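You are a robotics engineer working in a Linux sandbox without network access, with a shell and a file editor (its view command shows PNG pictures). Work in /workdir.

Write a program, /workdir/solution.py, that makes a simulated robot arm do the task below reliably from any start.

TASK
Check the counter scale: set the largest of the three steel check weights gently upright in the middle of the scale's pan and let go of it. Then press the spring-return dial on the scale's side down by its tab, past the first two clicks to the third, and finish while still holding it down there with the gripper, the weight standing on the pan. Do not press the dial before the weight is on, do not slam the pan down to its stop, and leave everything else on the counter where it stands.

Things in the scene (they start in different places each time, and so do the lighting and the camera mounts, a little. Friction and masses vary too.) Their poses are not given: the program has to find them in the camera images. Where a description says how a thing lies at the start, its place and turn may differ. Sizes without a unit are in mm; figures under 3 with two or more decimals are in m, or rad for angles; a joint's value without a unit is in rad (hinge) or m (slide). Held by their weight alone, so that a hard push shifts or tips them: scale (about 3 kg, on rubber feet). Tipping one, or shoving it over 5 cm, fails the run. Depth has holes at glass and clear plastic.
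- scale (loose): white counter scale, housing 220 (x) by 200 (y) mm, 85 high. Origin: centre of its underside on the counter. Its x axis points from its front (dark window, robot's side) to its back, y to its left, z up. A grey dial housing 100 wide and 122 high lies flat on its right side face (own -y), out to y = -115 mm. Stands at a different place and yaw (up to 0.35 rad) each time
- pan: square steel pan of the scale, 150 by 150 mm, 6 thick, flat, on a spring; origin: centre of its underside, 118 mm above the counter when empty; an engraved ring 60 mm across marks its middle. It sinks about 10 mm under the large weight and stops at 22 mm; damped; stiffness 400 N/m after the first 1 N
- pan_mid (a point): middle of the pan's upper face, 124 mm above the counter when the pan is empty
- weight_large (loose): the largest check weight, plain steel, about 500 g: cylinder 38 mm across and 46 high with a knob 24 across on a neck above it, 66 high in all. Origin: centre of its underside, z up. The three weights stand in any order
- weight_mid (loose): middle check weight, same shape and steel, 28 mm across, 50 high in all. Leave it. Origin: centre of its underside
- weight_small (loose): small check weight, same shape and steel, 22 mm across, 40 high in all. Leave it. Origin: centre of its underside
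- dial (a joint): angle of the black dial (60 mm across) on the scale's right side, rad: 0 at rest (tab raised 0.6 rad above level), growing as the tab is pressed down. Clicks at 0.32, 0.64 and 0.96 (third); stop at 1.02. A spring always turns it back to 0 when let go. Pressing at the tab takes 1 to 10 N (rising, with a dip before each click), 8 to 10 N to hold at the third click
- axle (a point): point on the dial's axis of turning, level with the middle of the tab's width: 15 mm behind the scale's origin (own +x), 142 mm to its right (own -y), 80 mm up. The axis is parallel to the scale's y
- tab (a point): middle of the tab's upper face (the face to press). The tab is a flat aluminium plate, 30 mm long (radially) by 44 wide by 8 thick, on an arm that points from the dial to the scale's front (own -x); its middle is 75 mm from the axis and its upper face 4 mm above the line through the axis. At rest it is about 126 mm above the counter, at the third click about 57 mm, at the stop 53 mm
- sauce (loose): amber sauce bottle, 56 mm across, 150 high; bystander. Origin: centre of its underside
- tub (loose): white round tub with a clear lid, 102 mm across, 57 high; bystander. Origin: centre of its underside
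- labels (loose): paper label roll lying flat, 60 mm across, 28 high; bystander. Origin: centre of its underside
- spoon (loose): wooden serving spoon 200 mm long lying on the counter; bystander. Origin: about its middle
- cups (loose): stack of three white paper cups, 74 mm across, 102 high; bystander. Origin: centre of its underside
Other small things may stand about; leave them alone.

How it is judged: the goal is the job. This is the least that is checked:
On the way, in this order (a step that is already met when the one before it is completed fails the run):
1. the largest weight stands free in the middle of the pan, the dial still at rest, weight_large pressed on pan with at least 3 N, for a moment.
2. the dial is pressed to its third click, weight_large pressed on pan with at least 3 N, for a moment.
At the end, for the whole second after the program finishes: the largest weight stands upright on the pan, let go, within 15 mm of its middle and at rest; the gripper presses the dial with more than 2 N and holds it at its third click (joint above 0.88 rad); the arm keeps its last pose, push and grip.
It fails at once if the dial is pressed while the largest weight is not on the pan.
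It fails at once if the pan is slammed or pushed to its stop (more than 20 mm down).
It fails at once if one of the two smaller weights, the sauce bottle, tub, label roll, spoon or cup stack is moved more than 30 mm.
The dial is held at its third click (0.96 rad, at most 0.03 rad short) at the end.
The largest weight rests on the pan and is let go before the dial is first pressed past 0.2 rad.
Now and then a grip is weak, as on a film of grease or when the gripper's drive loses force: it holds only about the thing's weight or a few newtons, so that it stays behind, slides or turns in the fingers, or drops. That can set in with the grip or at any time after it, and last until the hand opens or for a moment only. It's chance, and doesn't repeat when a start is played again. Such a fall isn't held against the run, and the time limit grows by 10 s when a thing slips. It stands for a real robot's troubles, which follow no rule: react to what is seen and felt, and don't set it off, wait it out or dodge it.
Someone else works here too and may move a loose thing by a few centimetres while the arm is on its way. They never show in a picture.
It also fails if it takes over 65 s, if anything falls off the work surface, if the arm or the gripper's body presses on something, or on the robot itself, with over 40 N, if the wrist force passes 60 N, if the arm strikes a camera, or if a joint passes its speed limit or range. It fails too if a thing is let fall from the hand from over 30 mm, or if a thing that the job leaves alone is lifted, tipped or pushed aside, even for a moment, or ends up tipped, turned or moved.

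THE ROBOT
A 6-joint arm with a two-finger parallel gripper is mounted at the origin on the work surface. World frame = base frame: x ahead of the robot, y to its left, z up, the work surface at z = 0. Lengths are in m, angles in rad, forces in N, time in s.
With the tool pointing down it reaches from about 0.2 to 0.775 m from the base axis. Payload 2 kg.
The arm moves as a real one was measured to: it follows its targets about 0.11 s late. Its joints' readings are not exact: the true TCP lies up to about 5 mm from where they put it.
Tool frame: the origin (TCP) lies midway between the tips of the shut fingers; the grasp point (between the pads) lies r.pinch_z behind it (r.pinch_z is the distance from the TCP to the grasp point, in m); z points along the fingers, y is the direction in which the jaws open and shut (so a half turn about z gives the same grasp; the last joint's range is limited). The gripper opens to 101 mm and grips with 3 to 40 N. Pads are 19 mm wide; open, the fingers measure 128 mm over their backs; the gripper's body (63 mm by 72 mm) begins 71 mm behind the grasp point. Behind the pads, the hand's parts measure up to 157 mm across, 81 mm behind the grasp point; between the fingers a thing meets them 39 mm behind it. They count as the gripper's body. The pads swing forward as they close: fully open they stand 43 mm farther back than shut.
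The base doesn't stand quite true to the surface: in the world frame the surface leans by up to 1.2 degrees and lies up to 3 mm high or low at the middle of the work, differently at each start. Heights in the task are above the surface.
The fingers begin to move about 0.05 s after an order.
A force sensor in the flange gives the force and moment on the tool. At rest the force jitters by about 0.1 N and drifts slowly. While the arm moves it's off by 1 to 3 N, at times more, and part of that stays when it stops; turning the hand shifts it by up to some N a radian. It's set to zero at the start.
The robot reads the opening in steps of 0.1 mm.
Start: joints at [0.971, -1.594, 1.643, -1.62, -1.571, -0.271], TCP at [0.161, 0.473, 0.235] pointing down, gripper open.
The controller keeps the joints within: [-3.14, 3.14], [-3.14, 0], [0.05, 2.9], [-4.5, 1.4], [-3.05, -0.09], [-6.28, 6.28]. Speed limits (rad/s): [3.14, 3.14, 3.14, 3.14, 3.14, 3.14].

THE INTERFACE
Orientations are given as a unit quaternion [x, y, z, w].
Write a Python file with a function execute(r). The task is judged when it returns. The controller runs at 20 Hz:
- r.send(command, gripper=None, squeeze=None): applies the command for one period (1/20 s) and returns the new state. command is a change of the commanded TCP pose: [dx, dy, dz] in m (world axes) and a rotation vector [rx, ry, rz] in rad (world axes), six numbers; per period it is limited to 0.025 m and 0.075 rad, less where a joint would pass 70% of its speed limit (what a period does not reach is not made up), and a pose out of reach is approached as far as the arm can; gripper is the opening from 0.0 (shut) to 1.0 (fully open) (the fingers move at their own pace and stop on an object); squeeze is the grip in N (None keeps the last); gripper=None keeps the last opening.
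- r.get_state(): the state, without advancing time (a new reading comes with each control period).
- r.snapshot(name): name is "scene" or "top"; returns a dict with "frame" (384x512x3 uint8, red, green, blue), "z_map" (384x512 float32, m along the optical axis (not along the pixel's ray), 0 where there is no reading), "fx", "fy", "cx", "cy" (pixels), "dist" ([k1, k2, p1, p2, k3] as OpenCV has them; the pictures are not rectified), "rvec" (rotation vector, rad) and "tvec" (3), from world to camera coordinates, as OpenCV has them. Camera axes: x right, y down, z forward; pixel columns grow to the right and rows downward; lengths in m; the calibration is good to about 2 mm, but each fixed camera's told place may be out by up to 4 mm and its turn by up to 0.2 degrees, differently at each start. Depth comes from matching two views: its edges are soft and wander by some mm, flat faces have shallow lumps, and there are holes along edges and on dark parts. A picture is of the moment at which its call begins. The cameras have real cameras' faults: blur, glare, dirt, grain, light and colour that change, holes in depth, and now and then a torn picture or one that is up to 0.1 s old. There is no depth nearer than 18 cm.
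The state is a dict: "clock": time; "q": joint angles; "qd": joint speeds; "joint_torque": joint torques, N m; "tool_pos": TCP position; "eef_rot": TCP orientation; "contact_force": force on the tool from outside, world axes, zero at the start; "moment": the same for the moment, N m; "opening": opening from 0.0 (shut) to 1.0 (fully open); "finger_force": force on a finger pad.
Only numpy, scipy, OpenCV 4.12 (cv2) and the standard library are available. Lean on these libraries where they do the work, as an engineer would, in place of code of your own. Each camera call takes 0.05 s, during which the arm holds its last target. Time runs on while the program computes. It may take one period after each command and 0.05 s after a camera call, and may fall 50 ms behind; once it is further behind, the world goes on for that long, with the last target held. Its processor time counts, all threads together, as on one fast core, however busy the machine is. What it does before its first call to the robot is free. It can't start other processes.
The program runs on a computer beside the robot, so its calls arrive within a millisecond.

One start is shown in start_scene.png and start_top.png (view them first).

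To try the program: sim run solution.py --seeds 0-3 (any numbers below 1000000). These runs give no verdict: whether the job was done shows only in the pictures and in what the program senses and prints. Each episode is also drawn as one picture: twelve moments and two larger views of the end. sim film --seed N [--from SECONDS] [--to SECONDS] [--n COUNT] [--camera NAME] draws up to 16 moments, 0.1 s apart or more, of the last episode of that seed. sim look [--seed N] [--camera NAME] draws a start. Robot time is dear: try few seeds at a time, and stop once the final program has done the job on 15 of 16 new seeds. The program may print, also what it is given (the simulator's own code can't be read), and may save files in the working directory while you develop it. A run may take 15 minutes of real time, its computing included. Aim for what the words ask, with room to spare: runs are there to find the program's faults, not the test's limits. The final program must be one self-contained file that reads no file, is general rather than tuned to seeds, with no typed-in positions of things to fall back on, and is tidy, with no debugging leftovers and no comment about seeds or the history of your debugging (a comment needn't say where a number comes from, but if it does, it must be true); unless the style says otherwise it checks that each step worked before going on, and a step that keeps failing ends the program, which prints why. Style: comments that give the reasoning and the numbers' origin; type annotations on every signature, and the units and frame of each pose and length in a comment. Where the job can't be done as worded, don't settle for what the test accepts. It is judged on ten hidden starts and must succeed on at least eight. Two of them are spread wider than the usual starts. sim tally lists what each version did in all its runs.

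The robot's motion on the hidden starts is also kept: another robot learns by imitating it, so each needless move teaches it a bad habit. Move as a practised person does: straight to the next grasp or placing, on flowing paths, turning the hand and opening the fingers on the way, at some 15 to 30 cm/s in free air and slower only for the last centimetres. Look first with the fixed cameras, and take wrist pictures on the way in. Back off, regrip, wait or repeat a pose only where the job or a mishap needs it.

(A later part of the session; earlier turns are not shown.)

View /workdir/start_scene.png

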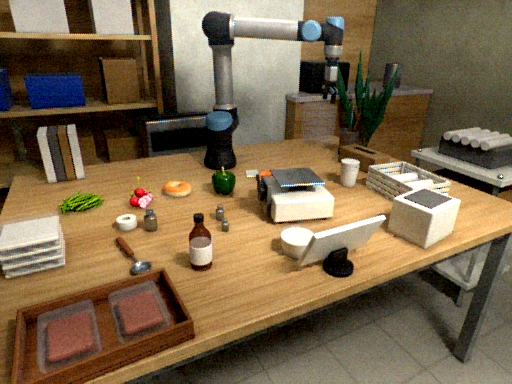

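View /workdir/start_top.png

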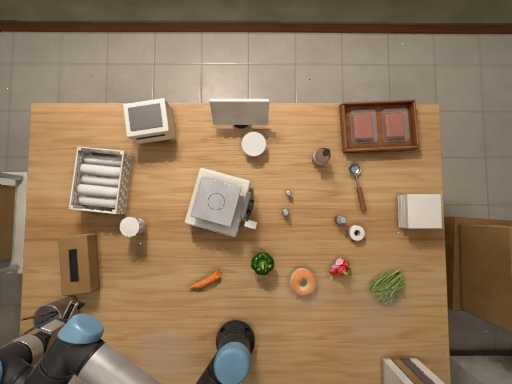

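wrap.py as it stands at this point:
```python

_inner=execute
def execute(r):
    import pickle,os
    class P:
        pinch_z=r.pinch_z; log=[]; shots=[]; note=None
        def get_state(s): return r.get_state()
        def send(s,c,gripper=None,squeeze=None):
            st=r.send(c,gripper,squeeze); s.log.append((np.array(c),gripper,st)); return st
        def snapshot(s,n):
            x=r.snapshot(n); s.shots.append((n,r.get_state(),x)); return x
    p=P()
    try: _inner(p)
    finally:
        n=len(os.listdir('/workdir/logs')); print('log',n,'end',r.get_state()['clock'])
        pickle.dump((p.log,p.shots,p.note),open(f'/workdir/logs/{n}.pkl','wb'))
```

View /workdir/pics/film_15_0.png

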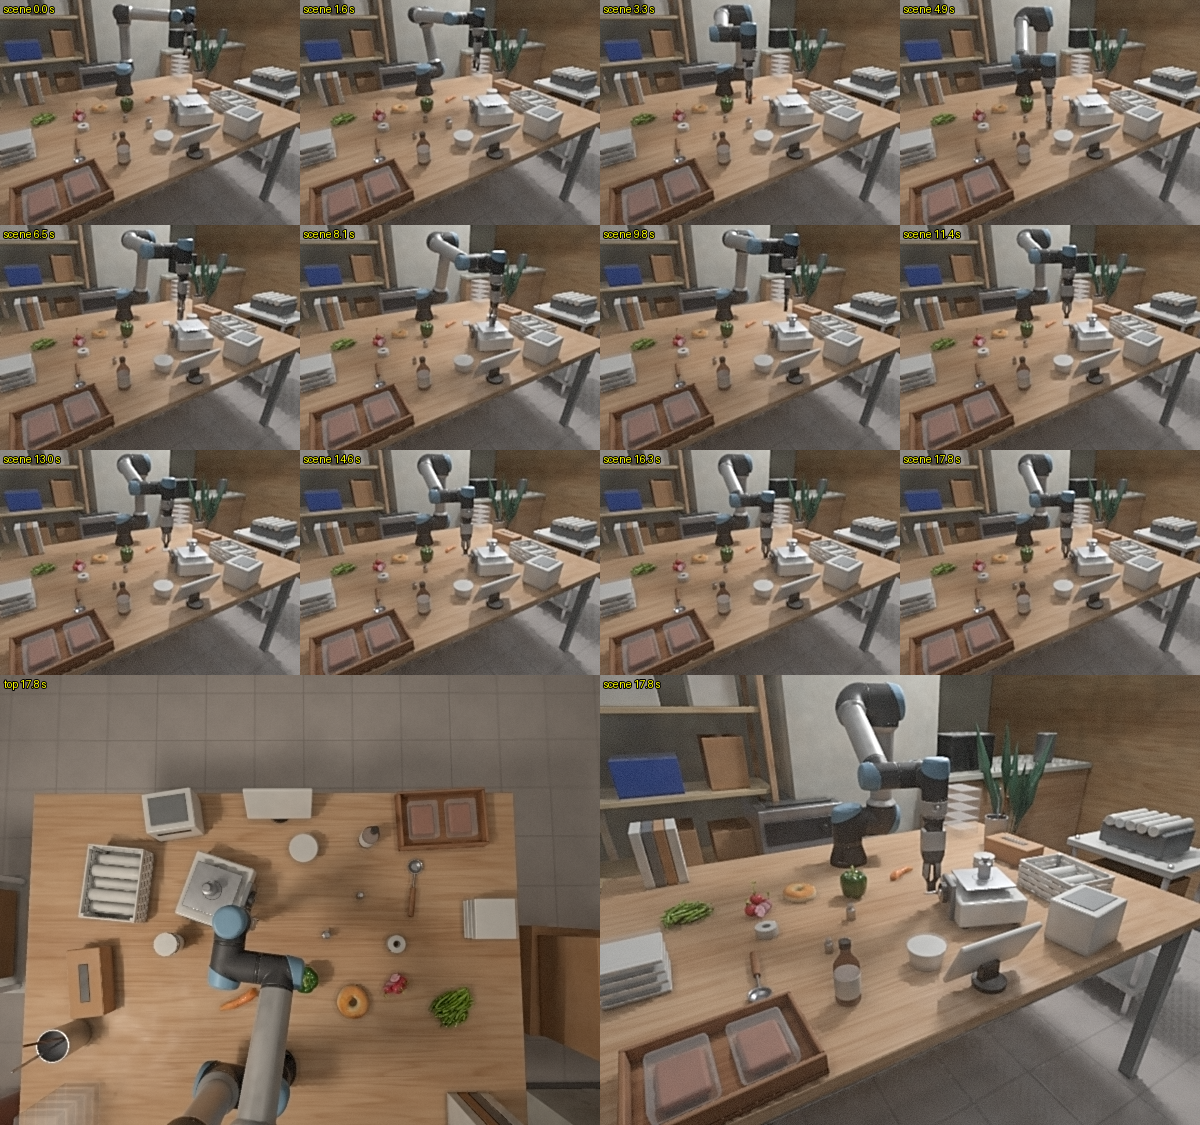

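```bash
cd /workdir; cat > solution.py <<'E'
"""Set the largest check weight on the scale's pan, then hold the dial at its third click.

The scale and the weight are found in the fixed cameras' depth (colour is of little use under
glare) and are watched while the arm is on its way.  The pan and the dial are worked by feel.

Units are m, rad, N and s.  Frames:
  world    the robot's base frame, used only where the robot and the cameras are spoken to.
  counter  the world frame tilted and raised so that the counter is z = 0.  Every position and
           heading is in this frame unless its comment says otherwise.
  scale    origin under the scale's middle, x to its back, y to its left, z up.
A scale pose is (x, y, yaw).  A hand pose is (x, y, z, yaw, lean, roll): the TCP, the heading of
the jaw axis, the tilt about the jaw axis and the tilt across it (both 0 when pointing down).
"""
from __future__ import annotations

from collections import deque
from dataclasses import dataclass, replace
from typing import Any

import cv2
import numpy as np
from numpy.lib.stride_tricks import sliding_window_view
from scipy import ndimage
from scipy.spatial.transform import Rotation

Array = np.ndarray
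Window = tuple[slice, slice]  # rows and columns of a picture
Leg = tuple[Array, float]  # a hand pose and the speed (m/s) at which to go there

# The things, from the task's description (m, rad, N).
WEIGHT_RADIUS, WEIGHT_BODY, WEIGHT_TOP, KNOB_RADIUS = 0.019, 0.046, 0.066, 0.012
WEIGHT_FORCE = 4.9  # 500 g
PAN_TOP, PAN_HALF, PAN_SINK, PAN_STIFFNESS = 0.124, 0.075, 0.010, 400.0
# Housing, pan and dial housing as blocks (scale frame): middle x, y; half size x, y; top z.
SCALE_BLOCKS = np.array([[0.0, 0.0, 0.110, 0.100, 0.085],
                         [0.0, 0.0, PAN_HALF, PAN_HALF, PAN_TOP],
                         [0.015, -0.1075, 0.050, 0.0075, 0.122]])
AXLE = np.array([0.015, -0.142, 0.080])  # scale frame
TAB_INNER, TAB_OUTER, TAB_FACE = 0.060, 0.090, 0.004  # from the axis: along the arm, and above it
TAB_RAISED = 0.6  # the tab's angle above level at rest
CLICK_PITCH = 0.32
DIAL_GOAL = 0.975  # midway between the least that counts as the third click (0.93) and the stop (1.02)

# The robot (m, N, s).
PERIOD = 0.05
FULL_OPENING = 0.101
TIP_HALF = 0.0095  # half the pads' width
SQUEEZE = 40.0  # the most there is: steel takes it, and the weight is heavy for its size
APPROACH_OPENING = 0.066  # 14 mm to spare at each side, more than camera and arm errors together
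# The hand at that opening as boxes (pads, knuckles, body, mount), measured in the top camera's
# pictures of it: half size along the jaw axis, half size across it, start behind the TCP.
HAND_BOXES = np.array([[0.047, 0.010, 0.014], [0.061, 0.012, 0.048],
                       [0.040, 0.018, 0.098], [0.036, 0.034, 0.195]])
# The grip: a point on the weight's axis, half way up its body, lies this far behind the TCP.
# The pads then cover the body's upper 31 mm and their tips stay 15 mm above what it stands on.
HOLD_HEIGHT, HOLD_BEHIND_TCP = 0.023, 0.013
HANG = HOLD_HEIGHT - HOLD_BEHIND_TCP  # the held weight's underside below the TCP
SLIDE_ROOM = 0.033  # it can slide 31 mm in the pads before the opening tells of it
TRAVEL_HEIGHT = 0.20  # the empty hand's TCP: clears the weight on the pan (0.18) and the bottle
TRAVEL_SPEED, NEAR_SPEED, TOUCH_SPEED = 0.29, 0.11, 0.04  # m/s
TURN_SPEED = 0.95  # rad/s; a step and a half of it stays within one period's limit of 0.075 rad
POINTING_DOWN = Rotation.from_matrix([[0, 1, 0], [1, 0, 0], [0, 0, -1]])  # jaw axis along x
ATTEMPTS = 5

# The height map of the counter: cell size (m), x and y of the first cell (m), cells in x and y.
CELL, MAP_ORIGIN, MAP_SHAPE = 0.004, np.array([0.0, -0.8]), (250, 400)
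# Share of the weight's picture that a match must explain.  In clear view the large weight gives
# 0.8 to 0.95, the middle one and all else on the counter under 0.5.
GOOD_MATCH = 0.65


class Mishap(Exception):
    """A step did not work; the message says why."""


@dataclass(frozen=True)
class Weight:
    """Where the large weight is."""
    xy: Array  # m, the point half way along its axis
    base: float = 0.0  # m, height of what it rests on
    heading: float | None = None  # rad, from its underside to its knob if it lies; None if upright


@dataclass(frozen=True)
class Match:
    """What one picture tells of the weight."""
    weight: Weight  # the best place found
    score: float  # share of the weight's picture explained there
    gone: bool  # the place that was expected is in view, and empty


# ---------------------------------------------------------------- geometry

def rot2(angle: float) -> Array:
    """The matrix that turns a plane vector by angle (rad)."""
    c, s = np.cos(angle), np.sin(angle)
    return np.array([[c, -s], [s, c]])


def nearest_turn(angle: float, near: float, period: float = np.pi) -> float:
    """The angle (rad), give or take whole periods, that is closest to near."""
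    return angle + period * round((near - angle) / period)


def hand_rotation(pose: Array) -> Rotation:
    """The tool's orientation (counter frame) in a hand pose."""
    return Rotation.from_euler("ZXY", pose[3:]) * POINTING_DOWN


def holding_pose(point: Array, yaw: float, lean: float = 0.0) -> Array:
    """The hand pose that holds the weight's grip point at point (m)."""
    pose = np.r_[point, yaw, lean, 0.0]
    pose[:3] += hand_rotation(pose).apply([0.0, 0.0, HOLD_BEHIND_TCP])
    return pose


def at_height(pose: Array, z: float) -> Array:
    """The hand pose moved to height z (m)."""
    return np.r_[pose[:2], z, pose[3:]]


def plane_frame(plane: Array) -> tuple[Rotation, Array]:
    """The counter frame's turn and origin (m) in the world, for the plane z = a x + b y + c."""
    return Rotation.from_rotvec([plane[1], -plane[0], 0.0]), np.array([0.0, 0.0, plane[2]])


def arch(start: Array, end: Array, height: float, rise_bend: float, fall_bend: float) -> Array:
    """Hand poses from start up to height (m), across and down to end, turning on the way.

    The two corners are parabolas that begin rise_bend and fall_bend (m) from them.
    """
    up, down = at_height(start, max(height, start[2]))[:3], at_height(end, max(height, end[2]))[:3]
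    across = down - up
    span = max(float(np.linalg.norm(across)), 1e-6)
    t = np.linspace(0, 1, 12)[:, None]

    def corner(apex: Array, foot: Array, bend: float, side: float) -> Array:
        """Points (m) from the upright leg to the level one."""
        low = np.r_[apex[:2], max(foot[2], apex[2] - bend)]
        far = apex + side * across * min(bend / span, 0.5)
        return (1 - t) ** 2 * low + 2 * t * (1 - t) * apex + t ** 2 * far

    points = np.vstack([start[:3], corner(up, start, rise_bend, 1), corner(down, end, fall_bend, -1)[::-1], end[:3]])
    # The hand turns in step with the way across, so not while its fingers are beside something.
    share = np.linalg.norm(points[:, :2] - start[:2], axis=1) / max(np.linalg.norm(across[:2]), 1e-6)
    share[-2:] = 1.0
    return np.c_[points, start[3:] + share[:, None] * (end[3:] - start[3:])]


# ---------------------------------------------------------------- seeing

def merge_depth(shots: list[dict]) -> Array:
    """Mean depth (m) of some pictures, NaN where none has any.  Most holes move between pictures."""
    stack = np.stack([shot["z_map"] for shot in shots])
    count = (stack > 0).sum(0)
    return np.where(count > 0, stack.sum(0) / np.maximum(count, 1), np.nan).astype(np.float32)


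def fit_plane(points: Array) -> Array:
    """The counter (a, b, c) as z = a x + b y + c, from a picture of points (m, world frame)."""
    p = points[::3, ::3].reshape(-1, 3)
    p = p[(p[:, 0] > 0.15) & (p[:, 0] < 0.85) & (np.abs(p[:, 1]) < 0.55)]  # the arm's working area
    terms = np.c_[p[:, :2], np.ones(len(p))]
    plane = np.zeros(3)
    for band in (0.03, 0.015, 0.008, 0.006, 0.006):  # m, closing in on the depth's noise
        near = np.abs(p[:, 2] - terms @ plane) < band
        plane = np.linalg.lstsq(terms[near], p[near, 2], rcond=None)[0]
    return plane


class Camera:
    """A fixed camera and its latest depth.

    It is levelled on the counter as it sees it, which takes out its own error of height and tilt.
    """

    def __init__(self, name: str, shots: list[dict]) -> None:
        shot = shots[0]
        self.name = name
        self.matrix = np.array([[shot["fx"], 0, shot["cx"]], [0, shot["fy"], shot["cy"]], [0, 0, 1.0]])
        self.dist = np.asarray(shot["dist"], float)
        self.depth = merge_depth(shots)
        rows, cols = self.depth.shape
        pixels = np.mgrid[:rows, :cols][::-1].reshape(2, -1).T.astype(np.float32)
        flat = cv2.undistortPoints(pixels[:, None], self.matrix, self.dist).reshape(rows, cols, 2)
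        rays = np.dstack([flat, np.ones((rows, cols), np.float32)])  # camera frame, per m of depth
        to_world = Rotation.from_rotvec(np.array(shot["rvec"])).inv()
        origin = -to_world.apply(np.array(shot["tvec"]))  # m, world frame
        self.plane = fit_plane(origin + rays * self.depth[..., None] @ to_world.as_matrix().T)
        tilt, base = plane_frame(self.plane)
        self.axes = (tilt.inv() * to_world).as_matrix()
        self.origin = tilt.inv().apply(origin - base)
        self.rays = (rays @ self.axes.T).astype(np.float32)
        self.weight_bias = np.zeros(2)  # m, how far off its soft depth edges make the weight seem

    def points(self, window: Window = np.s_[:, :]) -> Array:
        """The points (m) that a window's pixels see, NaN in holes."""
        return self.origin + self.rays[window] * self.depth[window][..., None]

    def project(self, points: Array) -> Array:
        """Column and row of points (m)."""
        local = (np.atleast_2d(points) - self.origin) @ self.axes
        return cv2.projectPoints(local, np.zeros(3), np.zeros(3), self.matrix, self.dist)[0][:, 0]

    def window(self, xy: Array, half: float, low: float, high: float, border: int = 0) -> Window:
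        """The pixels of a block about xy (all in m), kept border pixels inside the picture."""
        uv = self.project(np.array([[xy[0] + a, xy[1] + b, z]
                                    for a in (-half, half) for b in (-half, half) for z in (low, high)]))
        limit = np.array(self.depth.shape[::-1]) - border
        first = np.clip(uv.min(0), border, limit - 1).astype(int)
        last = np.clip(uv.max(0) + 2, first + 1, limit).astype(int)
        return np.s_[first[1]:last[1], first[0]:last[0]]


class HeightMap:
    """How high (m) things stand on the counter, cell by cell."""

    def __init__(self, top: Camera) -> None:
        self.cells = np.moveaxis(np.indices(MAP_SHAPE), 0, 2) * CELL + MAP_ORIGIN  # m, their x and y
        self.heights = np.full(MAP_SHAPE, np.nan, np.float32)
        self.update(top.points(), 0.3)
        nearest = ndimage.distance_transform_edt(np.isnan(self.heights), return_distances=False, return_indices=True)
        self.heights = self.heights[tuple(nearest)]
        # Wide holes are clear things: take them to be as high as the bottle's shoulder.
        rays = top.rays[ndimage.binary_opening(np.isnan(top.depth), np.ones((7, 7)))]
        self.clear_things = top.origin + rays * (0.11 - top.origin[2]) / rays[:, 2:]

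    @staticmethod
    def index(xy: Array) -> tuple[Array, Array]:
        """The cells of points xy (m)."""
        cells = np.clip(np.round((xy - MAP_ORIGIN) / CELL), 0, np.array(MAP_SHAPE) - 1).astype(int)
        return cells[..., 0], cells[..., 1]

    def update(self, points: Array, ceiling: float) -> None:
        """Take in a picture of points (m).  What is above ceiling (m) is the arm, as is its soft edge."""
        p = points[~ndimage.binary_dilation(points[..., 2] > ceiling, iterations=4) & np.isfinite(points[..., 2])]
        cells = self.index(p[:, :2])
        self.heights[cells] = 0.0
        np.maximum.at(self.heights, cells, p[:, 2].astype(np.float32))

    def obstacles(self, xy: Array, radius: float, weight: Weight) -> Array:
        """The tops (m) of all that stands within radius (m) of xy, but for the weight."""
        tall = self.heights > 0.014  # above the depth's noise
        p = np.vstack([np.c_[self.cells[tall], self.heights[tall]], self.clear_things])
        own = np.linalg.norm(p[:, :2] - weight.xy, axis=1) < (0.030 if weight.heading is None else 0.044)
        own &= p[:, 2] < weight.base + WEIGHT_TOP + 0.015
        return p[(np.linalg.norm(p[:, :2] - xy, axis=1) < radius) & ~own]


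def search_scale(heights: Array) -> Array:
    """The scale's rough pose: where its blocks fit the height map best."""
    half = 35  # cells, a little more than the housing
    grid = np.mgrid[-half:half + 1, -half:half + 1].reshape(2, -1).T * CELL
    fits = []
    for yaw in np.arange(-0.7, 0.71, 0.1):  # twice the yaw it is said to have
        inside = (np.abs((grid @ rot2(yaw))[:, None] - SCALE_BLOCKS[:, :2]) < SCALE_BLOCKS[:, 2:4]).all(2)
        model = (inside * SCALE_BLOCKS[:, 4]).max(1).reshape(2 * half + 1, -1).astype(np.float32)
        cost, _, cell, _ = cv2.minMaxLoc(cv2.matchTemplate(heights, model, cv2.TM_SQDIFF))
        fits.append((cost, *(MAP_ORIGIN + (np.array(cell[::-1]) + half) * CELL), yaw))
    return np.array(min(fits)[1:])


def fit_scale(camera: Camera, pose: Array, samples: int) -> tuple[Array, int]:
    """Refine the scale's pose on about so many points; also gives how many pixels lie on it."""
    p = camera.points(camera.window(pose[:2], 0.2, 0.0, PAN_TOP)).reshape(-1, 3)
    p = p[(p[:, 2] > 0.025) & (p[:, 2] < PAN_TOP + 0.009) & (np.linalg.norm(p[:, :2] - pose[:2], axis=1) < 0.2)]
    stride = len(p) // samples + 1
    p = p[::stride]

    def distance(trial: Array) -> Array:
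        """Signed distance (m) of the points from the blocks of a scale at this pose."""
        x, y = ((p[:, :2] - trial[:2]) @ rot2(trial[2])).T
        mid_x, mid_y, half_x, half_y, top = SCALE_BLOCKS.T[..., None]
        gap = np.stack([np.abs(x - mid_x) - half_x, np.abs(y - mid_y) - half_y, p[:, 2] - top])
        return (np.linalg.norm(np.maximum(gap, 0), axis=0) + np.minimum(gap.max(0), 0)).min(0)

    # Gauss-Newton with Tukey weights; the band (m) starts wide enough to catch a scale that was moved.
    for band in (0.06, 0.05, 0.04, 0.03, 0.02, 0.015, 0.012, 0.012, 0.012, 0.012):
        error = distance(pose)
        slope = np.stack([(distance(pose + step) - error) / 1e-4 for step in 1e-4 * np.eye(3)])
        weighted = slope * np.maximum(1 - (error / band) ** 2, 0) ** 2
        pose = pose - np.linalg.solve(weighted @ slope.T + 1e-3 * np.eye(3), weighted @ error)
    return pose, int((np.abs(distance(pose)) < 0.006).sum()) * stride


def draw_weight(camera: Camera, weight: Weight, window: Window) -> Array:
    """The heights (m above its base) that the camera would see of the weight, edges softened."""
    upright = weight.heading is None
    levels = np.arange(0.001, WEIGHT_TOP, 0.0024)
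    rays = camera.rays[window][..., None, :]
    middle = np.r_[weight.xy, weight.base + (WEIGHT_TOP / 2 if upright else WEIGHT_RADIUS)]
    p = camera.origin - middle + rays * (weight.base + levels[:, None] - camera.origin[2]) / rays[..., 2:]
    along = p @ ([0.0, 0.0, 1.0] if upright else [np.cos(weight.heading), np.sin(weight.heading), 0.0])
    radius = np.where(along + WEIGHT_TOP / 2 < WEIGHT_BODY, WEIGHT_RADIUS, KNOB_RADIUS)
    inside = (np.abs(along) < WEIGHT_TOP / 2) & ((p ** 2).sum(3) - along ** 2 < radius ** 2)
    return cv2.GaussianBlur((inside * levels).max(2).astype(np.float32), (0, 0), 1.0)


def match_weight(camera: Camera, weight: Weight, search: float) -> Match:
    """Slide the weight's drawing over the heights seen within search (m) of where it is expected.

    Holes and things in front of it count neither for nor against a place.
    """
    middle = np.r_[weight.xy, weight.base + WEIGHT_TOP / 2]
    n = int(search * camera.matrix[0, 0] / np.linalg.norm(camera.origin - middle)) + 1  # pixels
    half = 0.027 if weight.heading is None else 0.044  # m, takes in some bare ground around it
    rows, cols = camera.window(weight.xy, half, weight.base, weight.base + WEIGHT_TOP, n)
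    model = draw_weight(camera, weight, (rows, cols))
    p = camera.points(np.s_[rows.start - n:rows.stop + n, cols.start - n:cols.stop + n])
    height = np.maximum(p[..., 2] - weight.base, 0)
    nearby = np.linalg.norm(p[..., :2] - weight.xy, axis=2) < search + half + 0.015
    usable = nearby & (height < WEIGHT_TOP + 0.02) | (height < 0.01)
    seen = sliding_window_view(np.where(usable, height, np.nan).astype(np.float32), model.shape)
    # How much better than bare ground the drawing fits; no pixel's miss counts beyond 30 mm.
    bare = np.minimum(model, 0.03) ** 2
    total = max(float(bare.sum()), 1e-9)
    score = np.nansum(bare - np.minimum(np.abs(seen - model), 0.03) ** 2, axis=(2, 3)) / total
    i, j = np.unravel_index(score.argmax(), score.shape)
    shift = np.array([j, i], float) - n
    if 0 < i < 2 * n and 0 < j < 2 * n:  # the top of a parabola through the neighbours
        for k, (a, b, c) in enumerate((score[i, j - 1:j + 2], score[i - 1:i + 2, j])):
            shift[k] += 0.5 * (a - c) / min(a - 2 * b + c, -1e-9)
    flat = cv2.undistortPoints((camera.project(middle) + shift)[None], camera.matrix, camera.dist)[0, 0]
    ray = camera.axes @ np.r_[flat, 1.0]
    xy = camera.origin[:2] + ray[:2] * (middle[2] - camera.origin[2]) / ray[2]
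    gone = bool(bare[(seen[n, n] < 0.012) & (model > 0.03)].sum() > 0.3 * total)
    return Match(replace(weight, xy=xy - camera.weight_bias), float(score[i, j]), gone)


def search_weight(top: Camera, ground: HeightMap, scale: Array, may_lie: bool) -> Weight | None:
    """Try the weight, upright and perhaps lying, on every bump within reach and on the pan."""
    on_pan = np.abs((ground.cells - scale[:2]) @ rot2(scale[2])).max(2) < PAN_HALF
    base = np.where(on_pan, PAN_TOP - PAN_SINK, 0.0)
    smooth = cv2.GaussianBlur(ground.heights - base, (0, 0), 1.5)
    bumps = (smooth == ndimage.maximum_filter(smooth, 9)) & (smooth > 0.025) & (smooth < 0.08)
    bumps &= (np.linalg.norm(ground.cells, axis=2) < 0.82) & (ground.cells[..., 0] > 0.1)
    places = [Weight(xy, float(z)) for xy, z in zip(ground.cells[bumps], base[bumps])]

    def best(trials: list[Weight], search: float) -> Match | None:
        """The best of the trials, each sought within search (m), if it is good."""
        matches = [match_weight(top, trial, search) for trial in trials]
        return max((m for m in matches if m.score > GOOD_MATCH), key=lambda m: m.score, default=None)

    found = best(places, 0.012)
    if found is None and may_lie:
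        low = [place for place, z in zip(places, smooth[bumps]) if z < 2 * WEIGHT_RADIUS + 0.008]
        found = best([replace(place, heading=h) for place in low for h in np.arange(12) * np.pi / 6], 0.024)
        if found is not None:
            turns = np.r_[np.linspace(-0.4, 0.4, 11), np.pi + np.linspace(-0.4, 0.4, 11)]
            found = best([replace(found.weight, heading=found.weight.heading + t) for t in turns], 0.012)
    return None if found is None else found.weight


# ---------------------------------------------------------------- the dial

def tip_reach(z: Array) -> Array:
    """How far (m) in front of the axle the fingertips' middle is kept at height z (m).

    They follow the tab outwards while it comes level, then go straight down: friction then works
    against the tab's sideways push, so the scale feels little but a downward force.
    """
    return 0.077 - 0.011 * np.clip((z - AXLE[2] - TAB_FACE) / 0.05, 0, 1) ** 2


def tab_contact(reach: Array, z: Array) -> tuple[Array, Array]:
    """The dial's angle (rad) and the lever (m) under flat fingertips at this reach and height (m)."""
    rise = z - AXLE[2]
    edge = reach + TIP_HALF * np.sign(rise - TAB_FACE)  # the edge that faces up the slope touches
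    lever = np.clip(np.sqrt(edge ** 2 + rise ** 2 - TAB_FACE ** 2), TAB_INNER, TAB_OUTER)
    slope = np.arcsin(np.clip(rise / np.hypot(lever, TAB_FACE), -1, 1)) - np.arctan(TAB_FACE / lever)
    return TAB_RAISED - slope, lever


def third_click_height(felt: Array) -> tuple[float, float]:
    """The TCP height (m) that holds the third click, and the clicks' strength (N), from the feel.

    felt has rows of TCP height (m), force to the scale's back and force upwards (N).  Cameras and
    arm leave the tab's place some mm in doubt, as much as the click is wide.  But the force normal
    to the tab, which friction does not touch, is a ramp with one wave per click and a dip before
    each: the errors in reach and height that line this wave up with the readings are the true ones.
    """
    z, back, up = felt.T
    d_reach, d_z = np.mgrid[-0.010:0.0101:0.002, -0.012:0.0121:0.0005].reshape(2, -1, 1)  # m
    angle, lever = tab_contact(tip_reach(z) + d_reach, z + d_z)
    normal = back * np.sin(TAB_RAISED - angle) + up * np.cos(TAB_RAISED - angle)
    terms = np.stack([np.ones_like(angle), angle, np.sin(2 * np.pi * angle / CLICK_PITCH)], axis=2)
    terms *= (np.clip(angle / 0.01, 0, 1) * 0.075 / lever)[..., None]  # no force before the touch
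    across = terms.transpose(0, 2, 1)
    sizes = np.linalg.solve(across @ terms + 1e-3 * np.eye(3), across @ normal[..., None])
    misfit = (((terms @ sizes)[..., 0] - normal) ** 2).sum(1)
    # Readings are good to about 0.7 N, the place to about 4 mm; the wave must have the right sign.
    cost = misfit / 0.7 ** 2 + (d_reach[:, 0] ** 2 + d_z[:, 0] ** 2) / 0.004 ** 2 + 1e6 * (sizes[:, 2, 0] < 0)
    k = cost.argmin()
    heights = np.linspace(AXLE[2], 0.03, 101)
    angles, _ = tab_contact(tip_reach(heights) + d_reach[k], heights + d_z[k])
    return float(np.interp(DIAL_GOAL, angles, heights)), float(sizes[k, 2, 0])


# ---------------------------------------------------------------- moving

class Arm:
    """Moves the hand along a route that may be changed at any moment.

    A lead point runs along the route and the arm is sent the weighted mean of its last 0.35 s,
    which makes every start, stop, bend and change of plan smooth.
    """
    SMOOTHING = np.hanning(9)[1:-1] / np.hanning(9).sum()

    def __init__(self, robot: Any, plane: Array) -> None:
        self.robot = robot
        self.tilt, self.base = plane_frame(plane)
        self.state = robot.get_state()
        self.opening = FULL_OPENING  # m, as ordered
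        self.route: deque[Leg] = deque()
        self.target = self.lead = self.pose  # hand poses: last sent, and the lead point
        self.trail = deque([self.lead] * len(self.SMOOTHING), maxlen=len(self.SMOOTHING))

    @property
    def pose(self) -> Array:
        """The hand pose as read."""
        turn = self.tilt.inv() * Rotation.from_quat(self.state["eef_rot"]) * POINTING_DOWN.inv()
        return np.r_[self.tilt.inv().apply(self.state["tool_pos"] - self.base), turn.as_euler("ZXY")]

    @property
    def force(self) -> Array:
        """The force on the tool (N), with the sensor's drift."""
        return self.tilt.inv().apply(np.array(self.state["contact_force"]))

    @property
    def width(self) -> float:
        """The opening as read (m)."""
        return self.state["opening"] * FULL_OPENING

    @property
    def busy(self) -> bool:
        """Whether some of the route has still to be sent."""
        return bool(self.route) or not np.allclose(self.target, self.lead, rtol=0, atol=1e-4)

    def follow(self, legs: list[Leg]) -> None:
        """Go on from the lead point along these legs."""
        self.route = deque(legs)

    def halt(self, pose: Array) -> None:
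        """Drop the route and make this nearby hand pose the target at once."""
        self.route.clear()
        self.lead = pose
        self.trail.extend([pose] * len(self.SMOOTHING))

    def advance(self) -> Array:
        """Move the lead point on by one period; gives the smoothed hand pose."""
        left = PERIOD
        while self.route and left > 0:
            goal, speed = self.route[0]
            gap = goal - self.lead
            need = max(np.linalg.norm(gap[:3]) / speed, np.linalg.norm(gap[3:]) / TURN_SPEED)
            self.lead = self.route.popleft()[0] if need <= left else self.lead + gap * left / need
            left -= need
        self.trail.append(self.lead)
        return self.SMOOTHING @ np.array(self.trail)

    def step(self, camera: Camera | None = None) -> None:
        """Move on for one period, and take a picture with the camera if one is given."""
        pose = self.advance()
        if camera is not None:  # the target stands still during the picture: aim for its middle
            pose = (pose + self.advance()) / 2
        shift = self.tilt.apply(pose[:3] - self.target[:3])  # m, world frame
        turn = self.tilt.apply((hand_rotation(pose) * hand_rotation(self.target).inv()).as_rotvec())
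        self.state = self.robot.send(np.r_[shift, turn], self.opening / FULL_OPENING, SQUEEZE)
        self.target = pose
        if camera is not None:
            camera.depth = merge_depth([self.robot.snapshot(camera.name)])
            self.state = self.robot.get_state()

    def finish(self) -> None:
        """Run to the end of the route."""
        while self.busy:
            self.step()

    def settle(self) -> Array:
        """Wait out the arm's lag; gives the force (N) at rest."""
        forces = []
        for _ in range(4):
            self.step()
            forces.append(self.force)
        return np.mean(forces[-2:], axis=0)


def hand_clearance(pose: Array, obstacles: Array) -> float:
    """The least gap (m) between the open hand at this pose and the obstacles' points (m)."""
    across, along, ahead = hand_rotation(pose).inv().apply(obstacles - pose[:3]).T
    half_along, half_across, start = HAND_BOXES.T[..., None]
    gap = np.stack([np.abs(along) - half_along, np.abs(across) - half_across, ahead + start])
    return float((np.linalg.norm(np.maximum(gap, 0), axis=0) + np.minimum(gap.max(0), 0)).min(initial=1.0))


# ---------------------------------------------------------------- the job

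class Job:
    """What is known of the counter, and the steps of the task."""

    def __init__(self, robot: Any) -> None:
        self.robot = robot
        self.top = Camera("top", [robot.snapshot("top") for _ in range(4)])
        self.scene = Camera("scene", [robot.snapshot("scene") for _ in range(3)])
        self.arm = Arm(robot, (self.top.plane + self.scene.plane) / 2)
        self.ground = HeightMap(self.top)
        self.scale, pixels = fit_scale(self.top, search_scale(self.ground.heights), 4000)
        if pixels < 1500:  # the whole scale fills about 3000
            raise Mishap("the scale is not in the top camera's view")
        beside, self.scale_pixels = fit_scale(self.scene, self.scale, 3000)
        # Each camera's told place is some mm out, independently: meeting half way lessens that.
        offset = np.clip((beside[:2] - self.scale[:2]) / 2, -0.007, 0.007)
        self.top.origin[:2] += offset
        self.scene.origin[:2] -= offset
        self.scale[:2] += offset
        self.scale_bias = beside - np.r_[offset, 0.0] - self.scale  # of the scene camera's fits
        self.ground = HeightMap(self.top)
        self.weight = search_weight(self.top, self.ground, self.scale, may_lie=False)
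        if self.weight is not None:
            match = match_weight(self.scene, self.weight, 0.015)
            if match.score > GOOD_MATCH:
                self.scene.weight_bias = match.weight.xy - self.weight.xy

    def look(self, camera: Camera, count: int) -> None:
        """Take some pictures with the arm at rest."""
        camera.depth = merge_depth([self.robot.snapshot(camera.name) for _ in range(count)])

    def dial_yaw(self) -> float:
        """The hand's yaw (rad) at the tab: jaws parallel to the axle, the narrow side along the tab."""
        return nearest_turn(self.scale[2] + np.pi / 2, self.arm.lead[3] - 0.4)

    def track_scale(self) -> bool:
        """Check the scale in the scene camera's latest picture; True if it has been moved."""
        pose, pixels = fit_scale(self.scene, self.scale + self.scale_bias, 900)
        change = pose - self.scale_bias - self.scale
        if pixels < 0.6 * self.scale_pixels or (np.linalg.norm(change[:2]) < 0.005 and abs(change[2]) < 0.035):
            return False  # hidden, or within the noise of one picture
        self.scale = self.scale + change
        return True

    def survey(self) -> None:
        """After a mishap: take the empty hand out of the top camera's way and find all anew."""
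        arm = self.arm
        arm.opening = max(arm.width, 0.02)
        # The arm hides least when it is drawn in, on the scale's left, away from the weights.
        bearing = np.arctan2(self.scale[1], self.scale[0]) + 0.55
        aside = np.r_[rot2(bearing) @ [0.42, 0.0], TRAVEL_HEIGHT + 0.03, arm.lead[3], 0.0, 0.0]
        arm.follow([(pose, TRAVEL_SPEED) for pose in arch(arm.lead, aside, aside[2], 0.04, 0.04)])
        arm.finish()
        self.look(self.top, 5)
        self.ground = HeightMap(self.top)
        self.scale, _ = fit_scale(self.top, self.scale, 3000)
        self.weight = search_weight(self.top, self.ground, self.scale, may_lie=True)
        if self.weight is None:
            raise Mishap("the large weight is not to be seen within reach")

    def choose_grasp(self, liked_yaw: float) -> Array:
        """The hand pose for the grasp: room for the fingers first, then nearness to liked_yaw (rad)."""
        weight = self.weight
        obstacles = self.ground.obstacles(weight.xy, 0.10 if weight.heading is None else 0.25, weight)
        obstacles = obstacles[obstacles[:, 2] > weight.base + 0.014]
        if weight.heading is None:
            point = np.r_[weight.xy, weight.base + HOLD_HEIGHT]
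            options = [(holding_pose(point, liked_yaw + turn), abs(turn)) for turn in np.arange(-9, 9) * np.pi / 18]
        else:
            # Leaning over the knob by about 45 degrees, the hand can stand the weight up
            # with a quarter turn about the jaw axis and end up leaning as far the other way.
            axis = rot2(weight.heading)[:, 0]
            point = np.r_[weight.xy + (HOLD_HEIGHT - WEIGHT_TOP / 2) * axis, weight.base + WEIGHT_RADIUS + 0.002]
            yaw = nearest_turn(weight.heading + np.pi / 2, liked_yaw)
            side = np.sign(np.sin(yaw - weight.heading))
            options = [(holding_pose(point, yaw, side * lean), abs(lean - 0.7)) for lean in (0.4, 0.55, 0.7, 0.9)]
            obstacles = np.vstack([obstacles * [1, 1, share] for share in (1.0, 0.7, 0.4)])  # their sides too
        # Room beyond 18 mm is of no use; a radian of turning is worth 4 mm of it.
        rooms = [min(hand_clearance(pose, obstacles), 0.018) for pose, _ in options]
        k = int(np.argmax([room - 0.004 * turn for room, (_, turn) in zip(rooms, options)]))
        if rooms[k] < 0:
            raise Mishap("there is no room for the fingers around the weight")
        return options[k][0]

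    def clear_arch(self, end: Array, height: float, hang: float) -> Array:
        """The roundest arch from the lead point to end that keeps what hangs (m) below the TCP clear."""
        start = self.arm.lead
        obstacles = self.ground.obstacles((start[:2] + end[:2]) / 2, np.linalg.norm(end[:2] - start[:2]) / 2 + 0.06, self.weight)
        obstacles = obstacles[::len(obstacles) // 3000 + 1]
        for bend in (0.14, 0.10, 0.06, 0.03):
            poses = arch(start, end, height, bend, bend)
            away = np.minimum(*(np.linalg.norm(poses[:, :2] - p[:2], axis=1) for p in (start, end))) > 0.006
            # The fingers' backs, 47 mm out, and 8 mm for errors; 15 mm to spare below.
            beside = np.linalg.norm(poses[away, None, :2] - obstacles[:, :2], axis=2) < 0.055
            if not (beside & (poses[away, None, 2] - hang < obstacles[:, 2] + 0.015)).any():
                break
        return poses

    def aim_at_weight(self, grasp: Array) -> None:
        """Route the open hand to the grasp from wherever it is."""
        arm = self.arm
        over = at_height(grasp, self.weight.base + WEIGHT_TOP + 0.005)
        # A late correction needs only to clear the weights.
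        late = np.linalg.norm(arm.lead[:2] - grasp[:2]) < 0.06 and arm.lead[2] > over[2]
        poses = self.clear_arch(over, max(arm.lead[2], over[2] + 0.02) if late else TRAVEL_HEIGHT, 0.0)
        arm.follow([(pose, TRAVEL_SPEED if pose[2] > over[2] + 0.05 else 0.18) for pose in poses] + [(grasp, NEAR_SPEED)])

    def reach_weight(self) -> None:
        """Bring the open fingers around the weight, following it if it is moved on the way."""
        arm = self.arm
        grasp = self.choose_grasp(self.dial_yaw())
        self.aim_at_weight(grasp)
        cameras = deque([self.top, self.scene])
        steps, missed, calm = 0, 0, deque(maxlen=6)
        while arm.busy:
            steps += 1
            distance = np.linalg.norm(arm.pose[:2] - self.weight.xy)
            above = arm.pose[2] - self.weight.base - WEIGHT_TOP  # m; lower, the fingers spoil the match
            if distance < 0.45 or arm.opening < APPROACH_OPENING:
                arm.opening = APPROACH_OPENING
            camera = cameras[0] if distance < 0.35 and above > 0.01 and steps % 3 == 0 else None
            arm.step(camera)
            if above > 0.01 or not calm:
                calm.append(arm.force[2])
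            elif arm.force[2] - np.median(calm) > 9:
                arm.halt(at_height(arm.target, arm.pose[2] + 0.004))
                raise Mishap("a finger landed on something beside the weight")
            if camera is None:
                continue
            cameras.rotate()
            match = match_weight(camera, self.weight, 0.06)
            # One picture places the weight to about 1.5 mm from the top and 3 mm from the side.
            noise = 0.005 if camera is self.top else 0.009
            moved = match.score > GOOD_MATCH and np.linalg.norm(match.weight.xy - self.weight.xy) > noise
            missed = 0 if match.score > GOOD_MATCH else missed + match.gone
            if missed > 1 or (missed and above < 0.06):
                raise Mishap("the weight is no longer where it was")
            if moved:
                self.ground.heights[np.linalg.norm(self.ground.cells - self.weight.xy, axis=2) < 0.03] = self.weight.base
                self.weight = match.weight
            if camera is self.top and above > 0.1:  # its neighbours may have been moved too
                self.ground.update(camera.points(camera.window(self.weight.xy, 0.1, 0.0, 0.0)), 0.16)
            if moved or (camera is self.top and above > 0.1):
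                better = self.choose_grasp(grasp[3])
                if moved or abs(better[3] - grasp[3]) > 0.3:
                    grasp = better
                    self.aim_at_weight(grasp)

    def let_go(self) -> None:
        """Open the fingers until they are clear of the weight."""
        self.arm.opening = APPROACH_OPENING
        for _ in range(10):
            self.arm.step()
            if self.arm.width > APPROACH_OPENING - 0.014:  # they open the rest while the arm starts
                break

    def holds_body(self) -> bool:
        """Whether the pads are on the weight's body (they give by about 1.5 mm)."""
        return abs(self.arm.width - 2 * WEIGHT_RADIUS) < 0.005

    def grip_weight(self) -> None:
        """Close on the weight; a weak grip is opened and made anew before anything is lifted."""
        arm = self.arm
        for _ in range(3):
            arm.opening = 0.0
            for _ in range(14):
                before = arm.width
                arm.step()
                if arm.width < APPROACH_OPENING - 0.015 and abs(arm.width - before) < 0.0006:
                    break
            if not self.holds_body():
                found = arm.width
                self.let_go()
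                raise Mishap(f"the fingers closed to {found * 1000:.0f} mm, not on the large weight")
            if arm.state["finger_force"] > SQUEEZE / 2:
                return
            self.let_go()
        raise Mishap("the grip stays weak")

    def aim_at_pan(self, yaw: float, lean: float, drop: float) -> Array:
        """Route the weight, hanging drop (m) lower than gripped, to just over the pan; gives that pose."""
        arm = self.arm
        over = holding_pose(np.r_[self.scale[:2], PAN_TOP + HOLD_HEIGHT + SLIDE_ROOM - 0.008 + drop], yaw, lean)
        line = np.linspace(arm.lead[:2], over[:2], 25)
        obstacles = self.ground.obstacles(line[12], np.linalg.norm(line[0] - line[12]) + 0.06, self.weight)
        passed = obstacles[np.linalg.norm(line[:, None] - obstacles[:, :2], axis=2).min(0) < 0.05, 2]
        height = max(passed.max(initial=0.0) + HANG + SLIDE_ROOM + drop, over[2] + 0.015)
        poses = self.clear_arch(over, height, HANG + 0.015 + drop)
        arm.follow([(pose, 0.26 if np.linalg.norm(pose[:2] - over[:2]) > 0.015 else NEAR_SPEED) for pose in poses])
        return over

    def carry_weight(self) -> float:
        """Take the weight to just over the pan; gives the upward force (N) read while it hangs."""
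        arm = self.arm
        start = arm.lead
        yaw, lean = start[3], 0.0  # with the yaw kept, an error across the pads cancels at the pan
        if self.weight.heading is not None:
            lean = start[4] - np.sign(start[4]) * np.pi / 2
            # The fingers must not point towards the base, or the wrist would be out of reach.
            outwards = nearest_turn(np.arctan2(self.scale[1], self.scale[0]) - np.sign(lean) * np.pi / 2, yaw, 2 * np.pi)
            yaw = float(np.clip(yaw, outwards - 1.2, outwards + 1.2))
        drop = 0.0
        self.aim_at_pan(yaw, lean, drop)
        hanging, steps = [], 0
        while arm.route:
            steps += 1
            near = np.linalg.norm(arm.pose[:2] - self.scale[:2]) < 0.25 and arm.pose[2] > 0.1
            camera = self.scene if near and steps % 5 == 0 else None
            arm.step(camera)
            if arm.pose[2] > start[2] + 0.01:
                hanging.append(arm.force[2])
            if arm.width < 0.005:
                raise Mishap("the weight slipped out of the fingers")
            if camera is not None and self.track_scale():
                self.aim_at_pan(yaw, lean, drop)
        return float(np.median(hanging[-20:]))

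    def set_down(self, hanging: float) -> None:
        """Lower the weight until the pan's spring carries it, so that the pan stays put on letting go."""
        arm = self.arm
        rest = holding_pose(np.r_[self.scale[:2], PAN_TOP - PAN_SINK + HOLD_HEIGHT], *arm.lead[3:5])
        arm.follow([(at_height(rest, rest[2] + 0.025), 0.06), (rest, TOUCH_SPEED)])
        loads = deque([0.0, 0.0], maxlen=2)
        while arm.busy:
            arm.step()
            loads.append(arm.force[2] - hanging)
            if min(loads) > 3.0 and arm.lead[2] > rest[2] + 0.001:  # early: it has slid in the pads
                arm.halt(arm.target)
        for _ in range(8):
            lack = WEIGHT_FORCE - (arm.settle()[2] - hanging)
            if abs(lack) < 1.7:  # 4 mm of the spring; about what mass and sensor are unsure by
                self.let_go()
                return
            z = max(arm.lead[2] - np.clip(lack / PAN_STIFFNESS, -0.008, 0.008), rest[2] - 0.006)
            arm.follow([(at_height(arm.lead, z), TOUCH_SPEED)])
            arm.finish()
        self.let_go()

    def tab_pose(self, z: float) -> Array:
        """The hand pose on the pressing path at height z (m)."""
        local = AXLE[:2] - [float(tip_reach(np.array(z))), 0.002]  # scale frame; 2 mm away from the dial
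        return np.r_[self.scale[:2] + rot2(self.scale[2]) @ local, z, self.dial_yaw(), 0.0, 0.0]

    def see_weight_on_pan(self, camera: Camera) -> bool:
        """Whether the latest picture shows the weight upright on the pan; it must be in the middle."""
        match = match_weight(camera, Weight(self.scale[:2], PAN_TOP - PAN_SINK), 0.035)
        if match.score < GOOD_MATCH:
            return False
        self.weight = match.weight
        return True

    def reach_tab(self) -> None:
        """Bring the shut fingers over the tab, checking the weight and the scale on the way."""
        arm = self.arm
        clear = PAN_TOP + WEIGHT_TOP  # m: a TCP this high passes over the knob

        def aim() -> None:
            """Route the hand to 16 mm over the tab's outer edge."""
            beside = np.linalg.norm(arm.lead[:2] - self.scale[:2]) > 0.1
            poses = arch(arm.lead, self.tab_pose(0.150), 0.165 if beside else TRAVEL_HEIGHT, 0.03, 0.06)
            arm.follow([(pose, 0.22 if pose[2] > 0.165 or not beside and pose[2] < 0.15 else NEAR_SPEED) for pose in poses])

        aim()
        offsets: dict[str, float] = {}  # m, of the weight from the pan's middle, by camera
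        cameras = deque([self.scene, self.top])
        for steps in range(200):
            away = np.linalg.norm(arm.pose[:2] - self.scale[:2])
            if arm.pose[2] > clear:
                arm.opening = 0.0
            camera = cameras[0] if away > 0.085 and steps % 2 == 0 else None
            arm.step(camera)
            if camera is not None:
                cameras.rotate()
                if camera is self.scene and self.track_scale():
                    aim()
                if self.see_weight_on_pan(camera):
                    offsets[camera.name] = float(np.linalg.norm(self.weight.xy - self.scale[:2]))
            if not arm.route and arm.width < 0.002 and (offsets or not arm.busy):
                break
        if not offsets or min(offsets.values()) > 0.011:  # look harder before undoing anything
            arm.finish()
            for camera in (self.scene, self.top):
                self.look(camera, 4)
                if self.see_weight_on_pan(camera):
                    offsets[camera.name] = float(np.linalg.norm(self.weight.xy - self.scale[:2]))
        print("offsets", offsets)
        if not offsets:
            raise Mishap("the weight does not stand on the pan")
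        if min(offsets.values()) > 0.011:
            raise Mishap("the weight stands off the pan's middle")

    def press_dial(self) -> None:
        """Press the tab down to the third click, feeling for the clicks, and stay there."""
        arm = self.arm
        backwards = np.r_[rot2(self.scale[2])[:, 0], 0.0]  # the scale's x axis
        goal = 0.058  # m, the third click's height if cameras and arm were exact
        free, felt, strength = [arm.force], [], 0.0

        def aim() -> None:
            """Route the fingertips down to the goal, slowly for the last 12 mm."""
            heights = [*np.arange(arm.lead[2] - 0.004, goal, -0.004), goal]
            arm.follow([(self.tab_pose(z), 0.05 if z > goal + 0.012 else 0.018) for z in heights])

        aim()
        while arm.busy:
            arm.step()
            z = arm.pose[2]
            if z > 0.144:  # the tab's outer edge is at 0.134: the sensor's zero is read on the way
                free.append(arm.force)
                continue
            force = arm.force - np.mean(free[-5:], axis=0)
            felt.append([z, force @ backwards, force[2]])
            if force[2] > 19:  # nearly twice what the dial takes
                arm.halt(at_height(arm.target, z + 0.003))
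                if z > goal + 0.010:
                    raise Mishap("the fingers met something hard above the third click")
                break  # the stop: the third click is 3 mm above it
            if z < 0.11 and np.max(np.array(felt)[-5:, 2]) < 1.5:
                arm.halt(arm.target)
                raise Mishap("the fingers are not on the tab")
            if z < 0.085 and arm.route:  # two clicks have been felt
                goal, strength = third_click_height(np.array(felt))
                aim()
        hold = arm.settle() - np.mean(free[-5:], axis=0)
        print("felt", goal, strength, third_click_height(np.array(felt)))
        if hold[2] < 4 or strength < 0.5:
            raise Mishap("the dial's clicks and spring were not felt")
        print(f"Holding the dial at its third click with {np.linalg.norm(hold):.0f} N.")

    def weight_is_placed(self) -> bool:
        """Whether the weight was last seen upright in the middle of the pan."""
        weight = self.weight
        return weight.base > 0 and weight.heading is None and np.linalg.norm(weight.xy - self.scale[:2]) < 0.011

    def attempt(self, first: bool) -> None:
        """Do what is left of the task; raises Mishap with the hand empty if a step goes wrong."""
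        if not first or self.weight is None:
            self.survey()
        if not self.weight_is_placed():
            self.reach_weight()
            self.grip_weight()
            self.set_down(self.carry_weight())
        self.reach_tab()
        self.press_dial()


def execute(r: Any) -> None:
    """Do the task, starting over from a fresh look after each mishap."""
    try:
        job = Job(r)
    except Mishap as mishap:
        print(f"Giving up: {mishap}.")
        return
    for attempt in range(ATTEMPTS):
        try:
            job.attempt(first=attempt == 0)
            return
        except Mishap as mishap:
            print(f"At {r.get_state()['clock']:.1f} s: {mishap}.")
    print(f"Giving up after {ATTEMPTS} attempts.")
E
cat > wrap.py <<'E'

_inner=execute
_J=[]
_init=Job.__init__
def _i(self,r):
    _J.append(self);_init(self,r)
Job.__init__=_i
def execute(r):
    import pickle,os
    class P:
        pinch_z=r.pinch_z; log=[]; shots=[]
        def get_state(s): return r.get_state()
        def send(s,c,gripper=None,squeeze=None):
            st=r.send(c,gripper,squeeze); s.log.append((np.array(c),gripper,st)); return st
        def snapshot(s,n):
            x=r.snapshot(n); s.shots.append((n,r.get_state(),x)); return x
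    p=P();end=None
    try:
        _inner(p); end=r.get_state()['clock']
        j=_J[-1];arm=j.arm
        for c in (j.top,j.scene):
            j.look(c,3);m=match_weight(c,Weight(j.scale[:2],.114),.035);sc=fit_scale(c,j.scale,3000)[0]
            print('  final',c.name,'weight',((m.weight.xy-j.scale[:2])*1e3).round(1),round(m.score,2),'scale shift',((sc-j.scale)*1e3).round(1))
        z0=arm.pose[2];f0=arm.force[2]
        if z0<.075:
            arm.follow([(at_height(arm.lead,z0-.012),.005)]);F=[f0]*3;Z=[z0]*3
            while arm.busy:
                arm.step();F.append(arm.force[2]);Z.append(arm.pose[2])
                if F[-1]-F[-4]>4:break
            print('  PROBE z0 %.1f stop is %.1f mm lower'%(z0*1e3,(z0-Z[-3])*1e3))
            arm.halt(at_height(arm.lead,z0));arm.step()
    finally:
        n=len(os.listdir('/workdir/logs')); print('log',n,'end',end)
        pickle.dump((p.log,p.shots,dict(plane=(_J[-1].top.plane+_J[-1].scene.plane)/2,scale=_J[-1].scale,end=end)),open(f'/workdir/logs/{n}.pkl','wb'))
E
cat solution.py wrap.py > dev.py; sim run dev.py --seeds 1-4
```

```text
seed 1: ran (17.08 s, 0.13 s of it while the program computed)
  peaks (forces smoothed over 0.04 s; joint_speed as a share of its limit): {'wrist_N': 17.89, 'joint_speed': 0.45}
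  printed:
    offsets {'scene': 0.0018946102659262397}
    felt 0.05901614979381337 1.5142739414858013 (0.05772863782166107, 1.515535814336198)
    Holding the dial at its third click with 10 N.
      final top weight [0.6 2. ] 0.91 scale shift [ 0.6  0.8 10.6]
      final scene weight [-1.  -0.6] 0.8 scale shift [-0.6 -0.3 -6. ]
      PROBE z0 60.3 stop is 6.1 mm lower
    log 3 end 13.7833
seed 2: stopped at 22.97 s: the program stopped with an error, or used up its computing time (22.97 s, 0.17 s of it while the program computed)
  peaks (forces smoothed over 0.04 s; joint_speed as a share of its limit): {'wrist_N': 23.02, 'joint_speed': 0.26}; upsets: ['weight_large was moved 19 mm at 3.6 s']
  printed:
    Traceback (most recent call last):
      File "/workdir/dev.py", line 890, in execute
        pickle.dump((p.log,p.shots,dict(plane=(_J[-1].top.plane+_J[-1].scene.plane)/2,scale=_J[-1].scale,end=end)),open(f'/workdir/logs/{n}.pkl','wb'))
        ~~~~~~~~~~~^^^^^^^^^^^^^^^^^^^^^^^^^^^^^^^^^^^^^^^^^^^^^^^^^^^^^^^^^^^^^^^^^^^^^^^^^^^^^^^^^^^^^^^^^^^^^^^^^^^^^^^^^^^^^^^^^^^^^^^^^^^^^^^^^^^^
    OSError: [Errno 27] File too large
    offsets {'scene': 0.022736561559356782, 'top': 0.019586279036502955}
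    At 10.6 s: the weight stands off the pan's middle.
    offsets {'scene': 0.005123531006865381, 'top': 0.0017383376613141733}
    felt 0.054228637821661076 1.5493824405333267 (0.055016149793813376, 1.4990471141261217)
    Holding the dial at its third click with 13 N.
      final top weight [-0.3  1.3] 0.95 scale shift [-0.3  0.   1.2]
      final scene weight [ 6.1 -3.9] 0.83 scale shift [-0.3  0.9 -0.3]
      PROBE z0 55.4 stop is 3.3 mm lower
    log 4 end 21.575
seed 3: ran (15.88 s, 0.13 s of it while the program computed)
  peaks (forces smoothed over 0.04 s; joint_speed as a share of its limit): {'wrist_N': 21.67, 'joint_speed': 0.33}; upsets: ['weight_large was moved 25 mm at 3.0 s']
  printed:
    offsets {'scene': 0.0063521013079974546, 'top': 0.0031884137203393235}
    felt 0.05394156125125923 1.6840867316182833 (0.054728637821661076, 1.6098576088094494)
    Holding the dial at its third click with 13 N.
      final top weight [ 0.6 -2.6] 0.95 scale shift [0.3 1.1 0.9]
      final scene weight [ 2.1 -4.2] 0.83 scale shift [-0.2 -0.6 12.1]
      PROBE z0 55.3 stop is 3.3 mm lower
    log 1 end 13.1833
seed 4: ran (15.97 s, 0.12 s of it while the program computed)
  peaks (forces smoothed over 0.04 s; joint_speed as a share of its limit): {'wrist_N': 20.27, 'joint_speed': 0.3}
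  printed:
    offsets {'scene': 0.010161855886296475, 'top': 0.004246086540196126}
    felt 0.052728637821661074 1.5235052392193589 (0.052728637821661074, 1.4934799351256431)
    Holding the dial at its third click with 12 N.
      final top weight [-0.7 -4.1] 0.96 scale shift [0.5 1.9 2.6]
      final scene weight [ 3.  -8.4] 0.88 scale shift [-0.2  0.8 13.3]
      PROBE z0 54.2 stop is 4.3 mm lower
    log 2 end 13.0667
seed 1 drawn, picture: /workdir/pics/film_19_1.png
seed 2 drawn, picture: /workdir/pics/film_19_2.png
seed 3 drawn, picture: /workdir/pics/film_19_3.png
seed 4 drawn, picture: /workdir/pics/film_19_4.png
4 run
```

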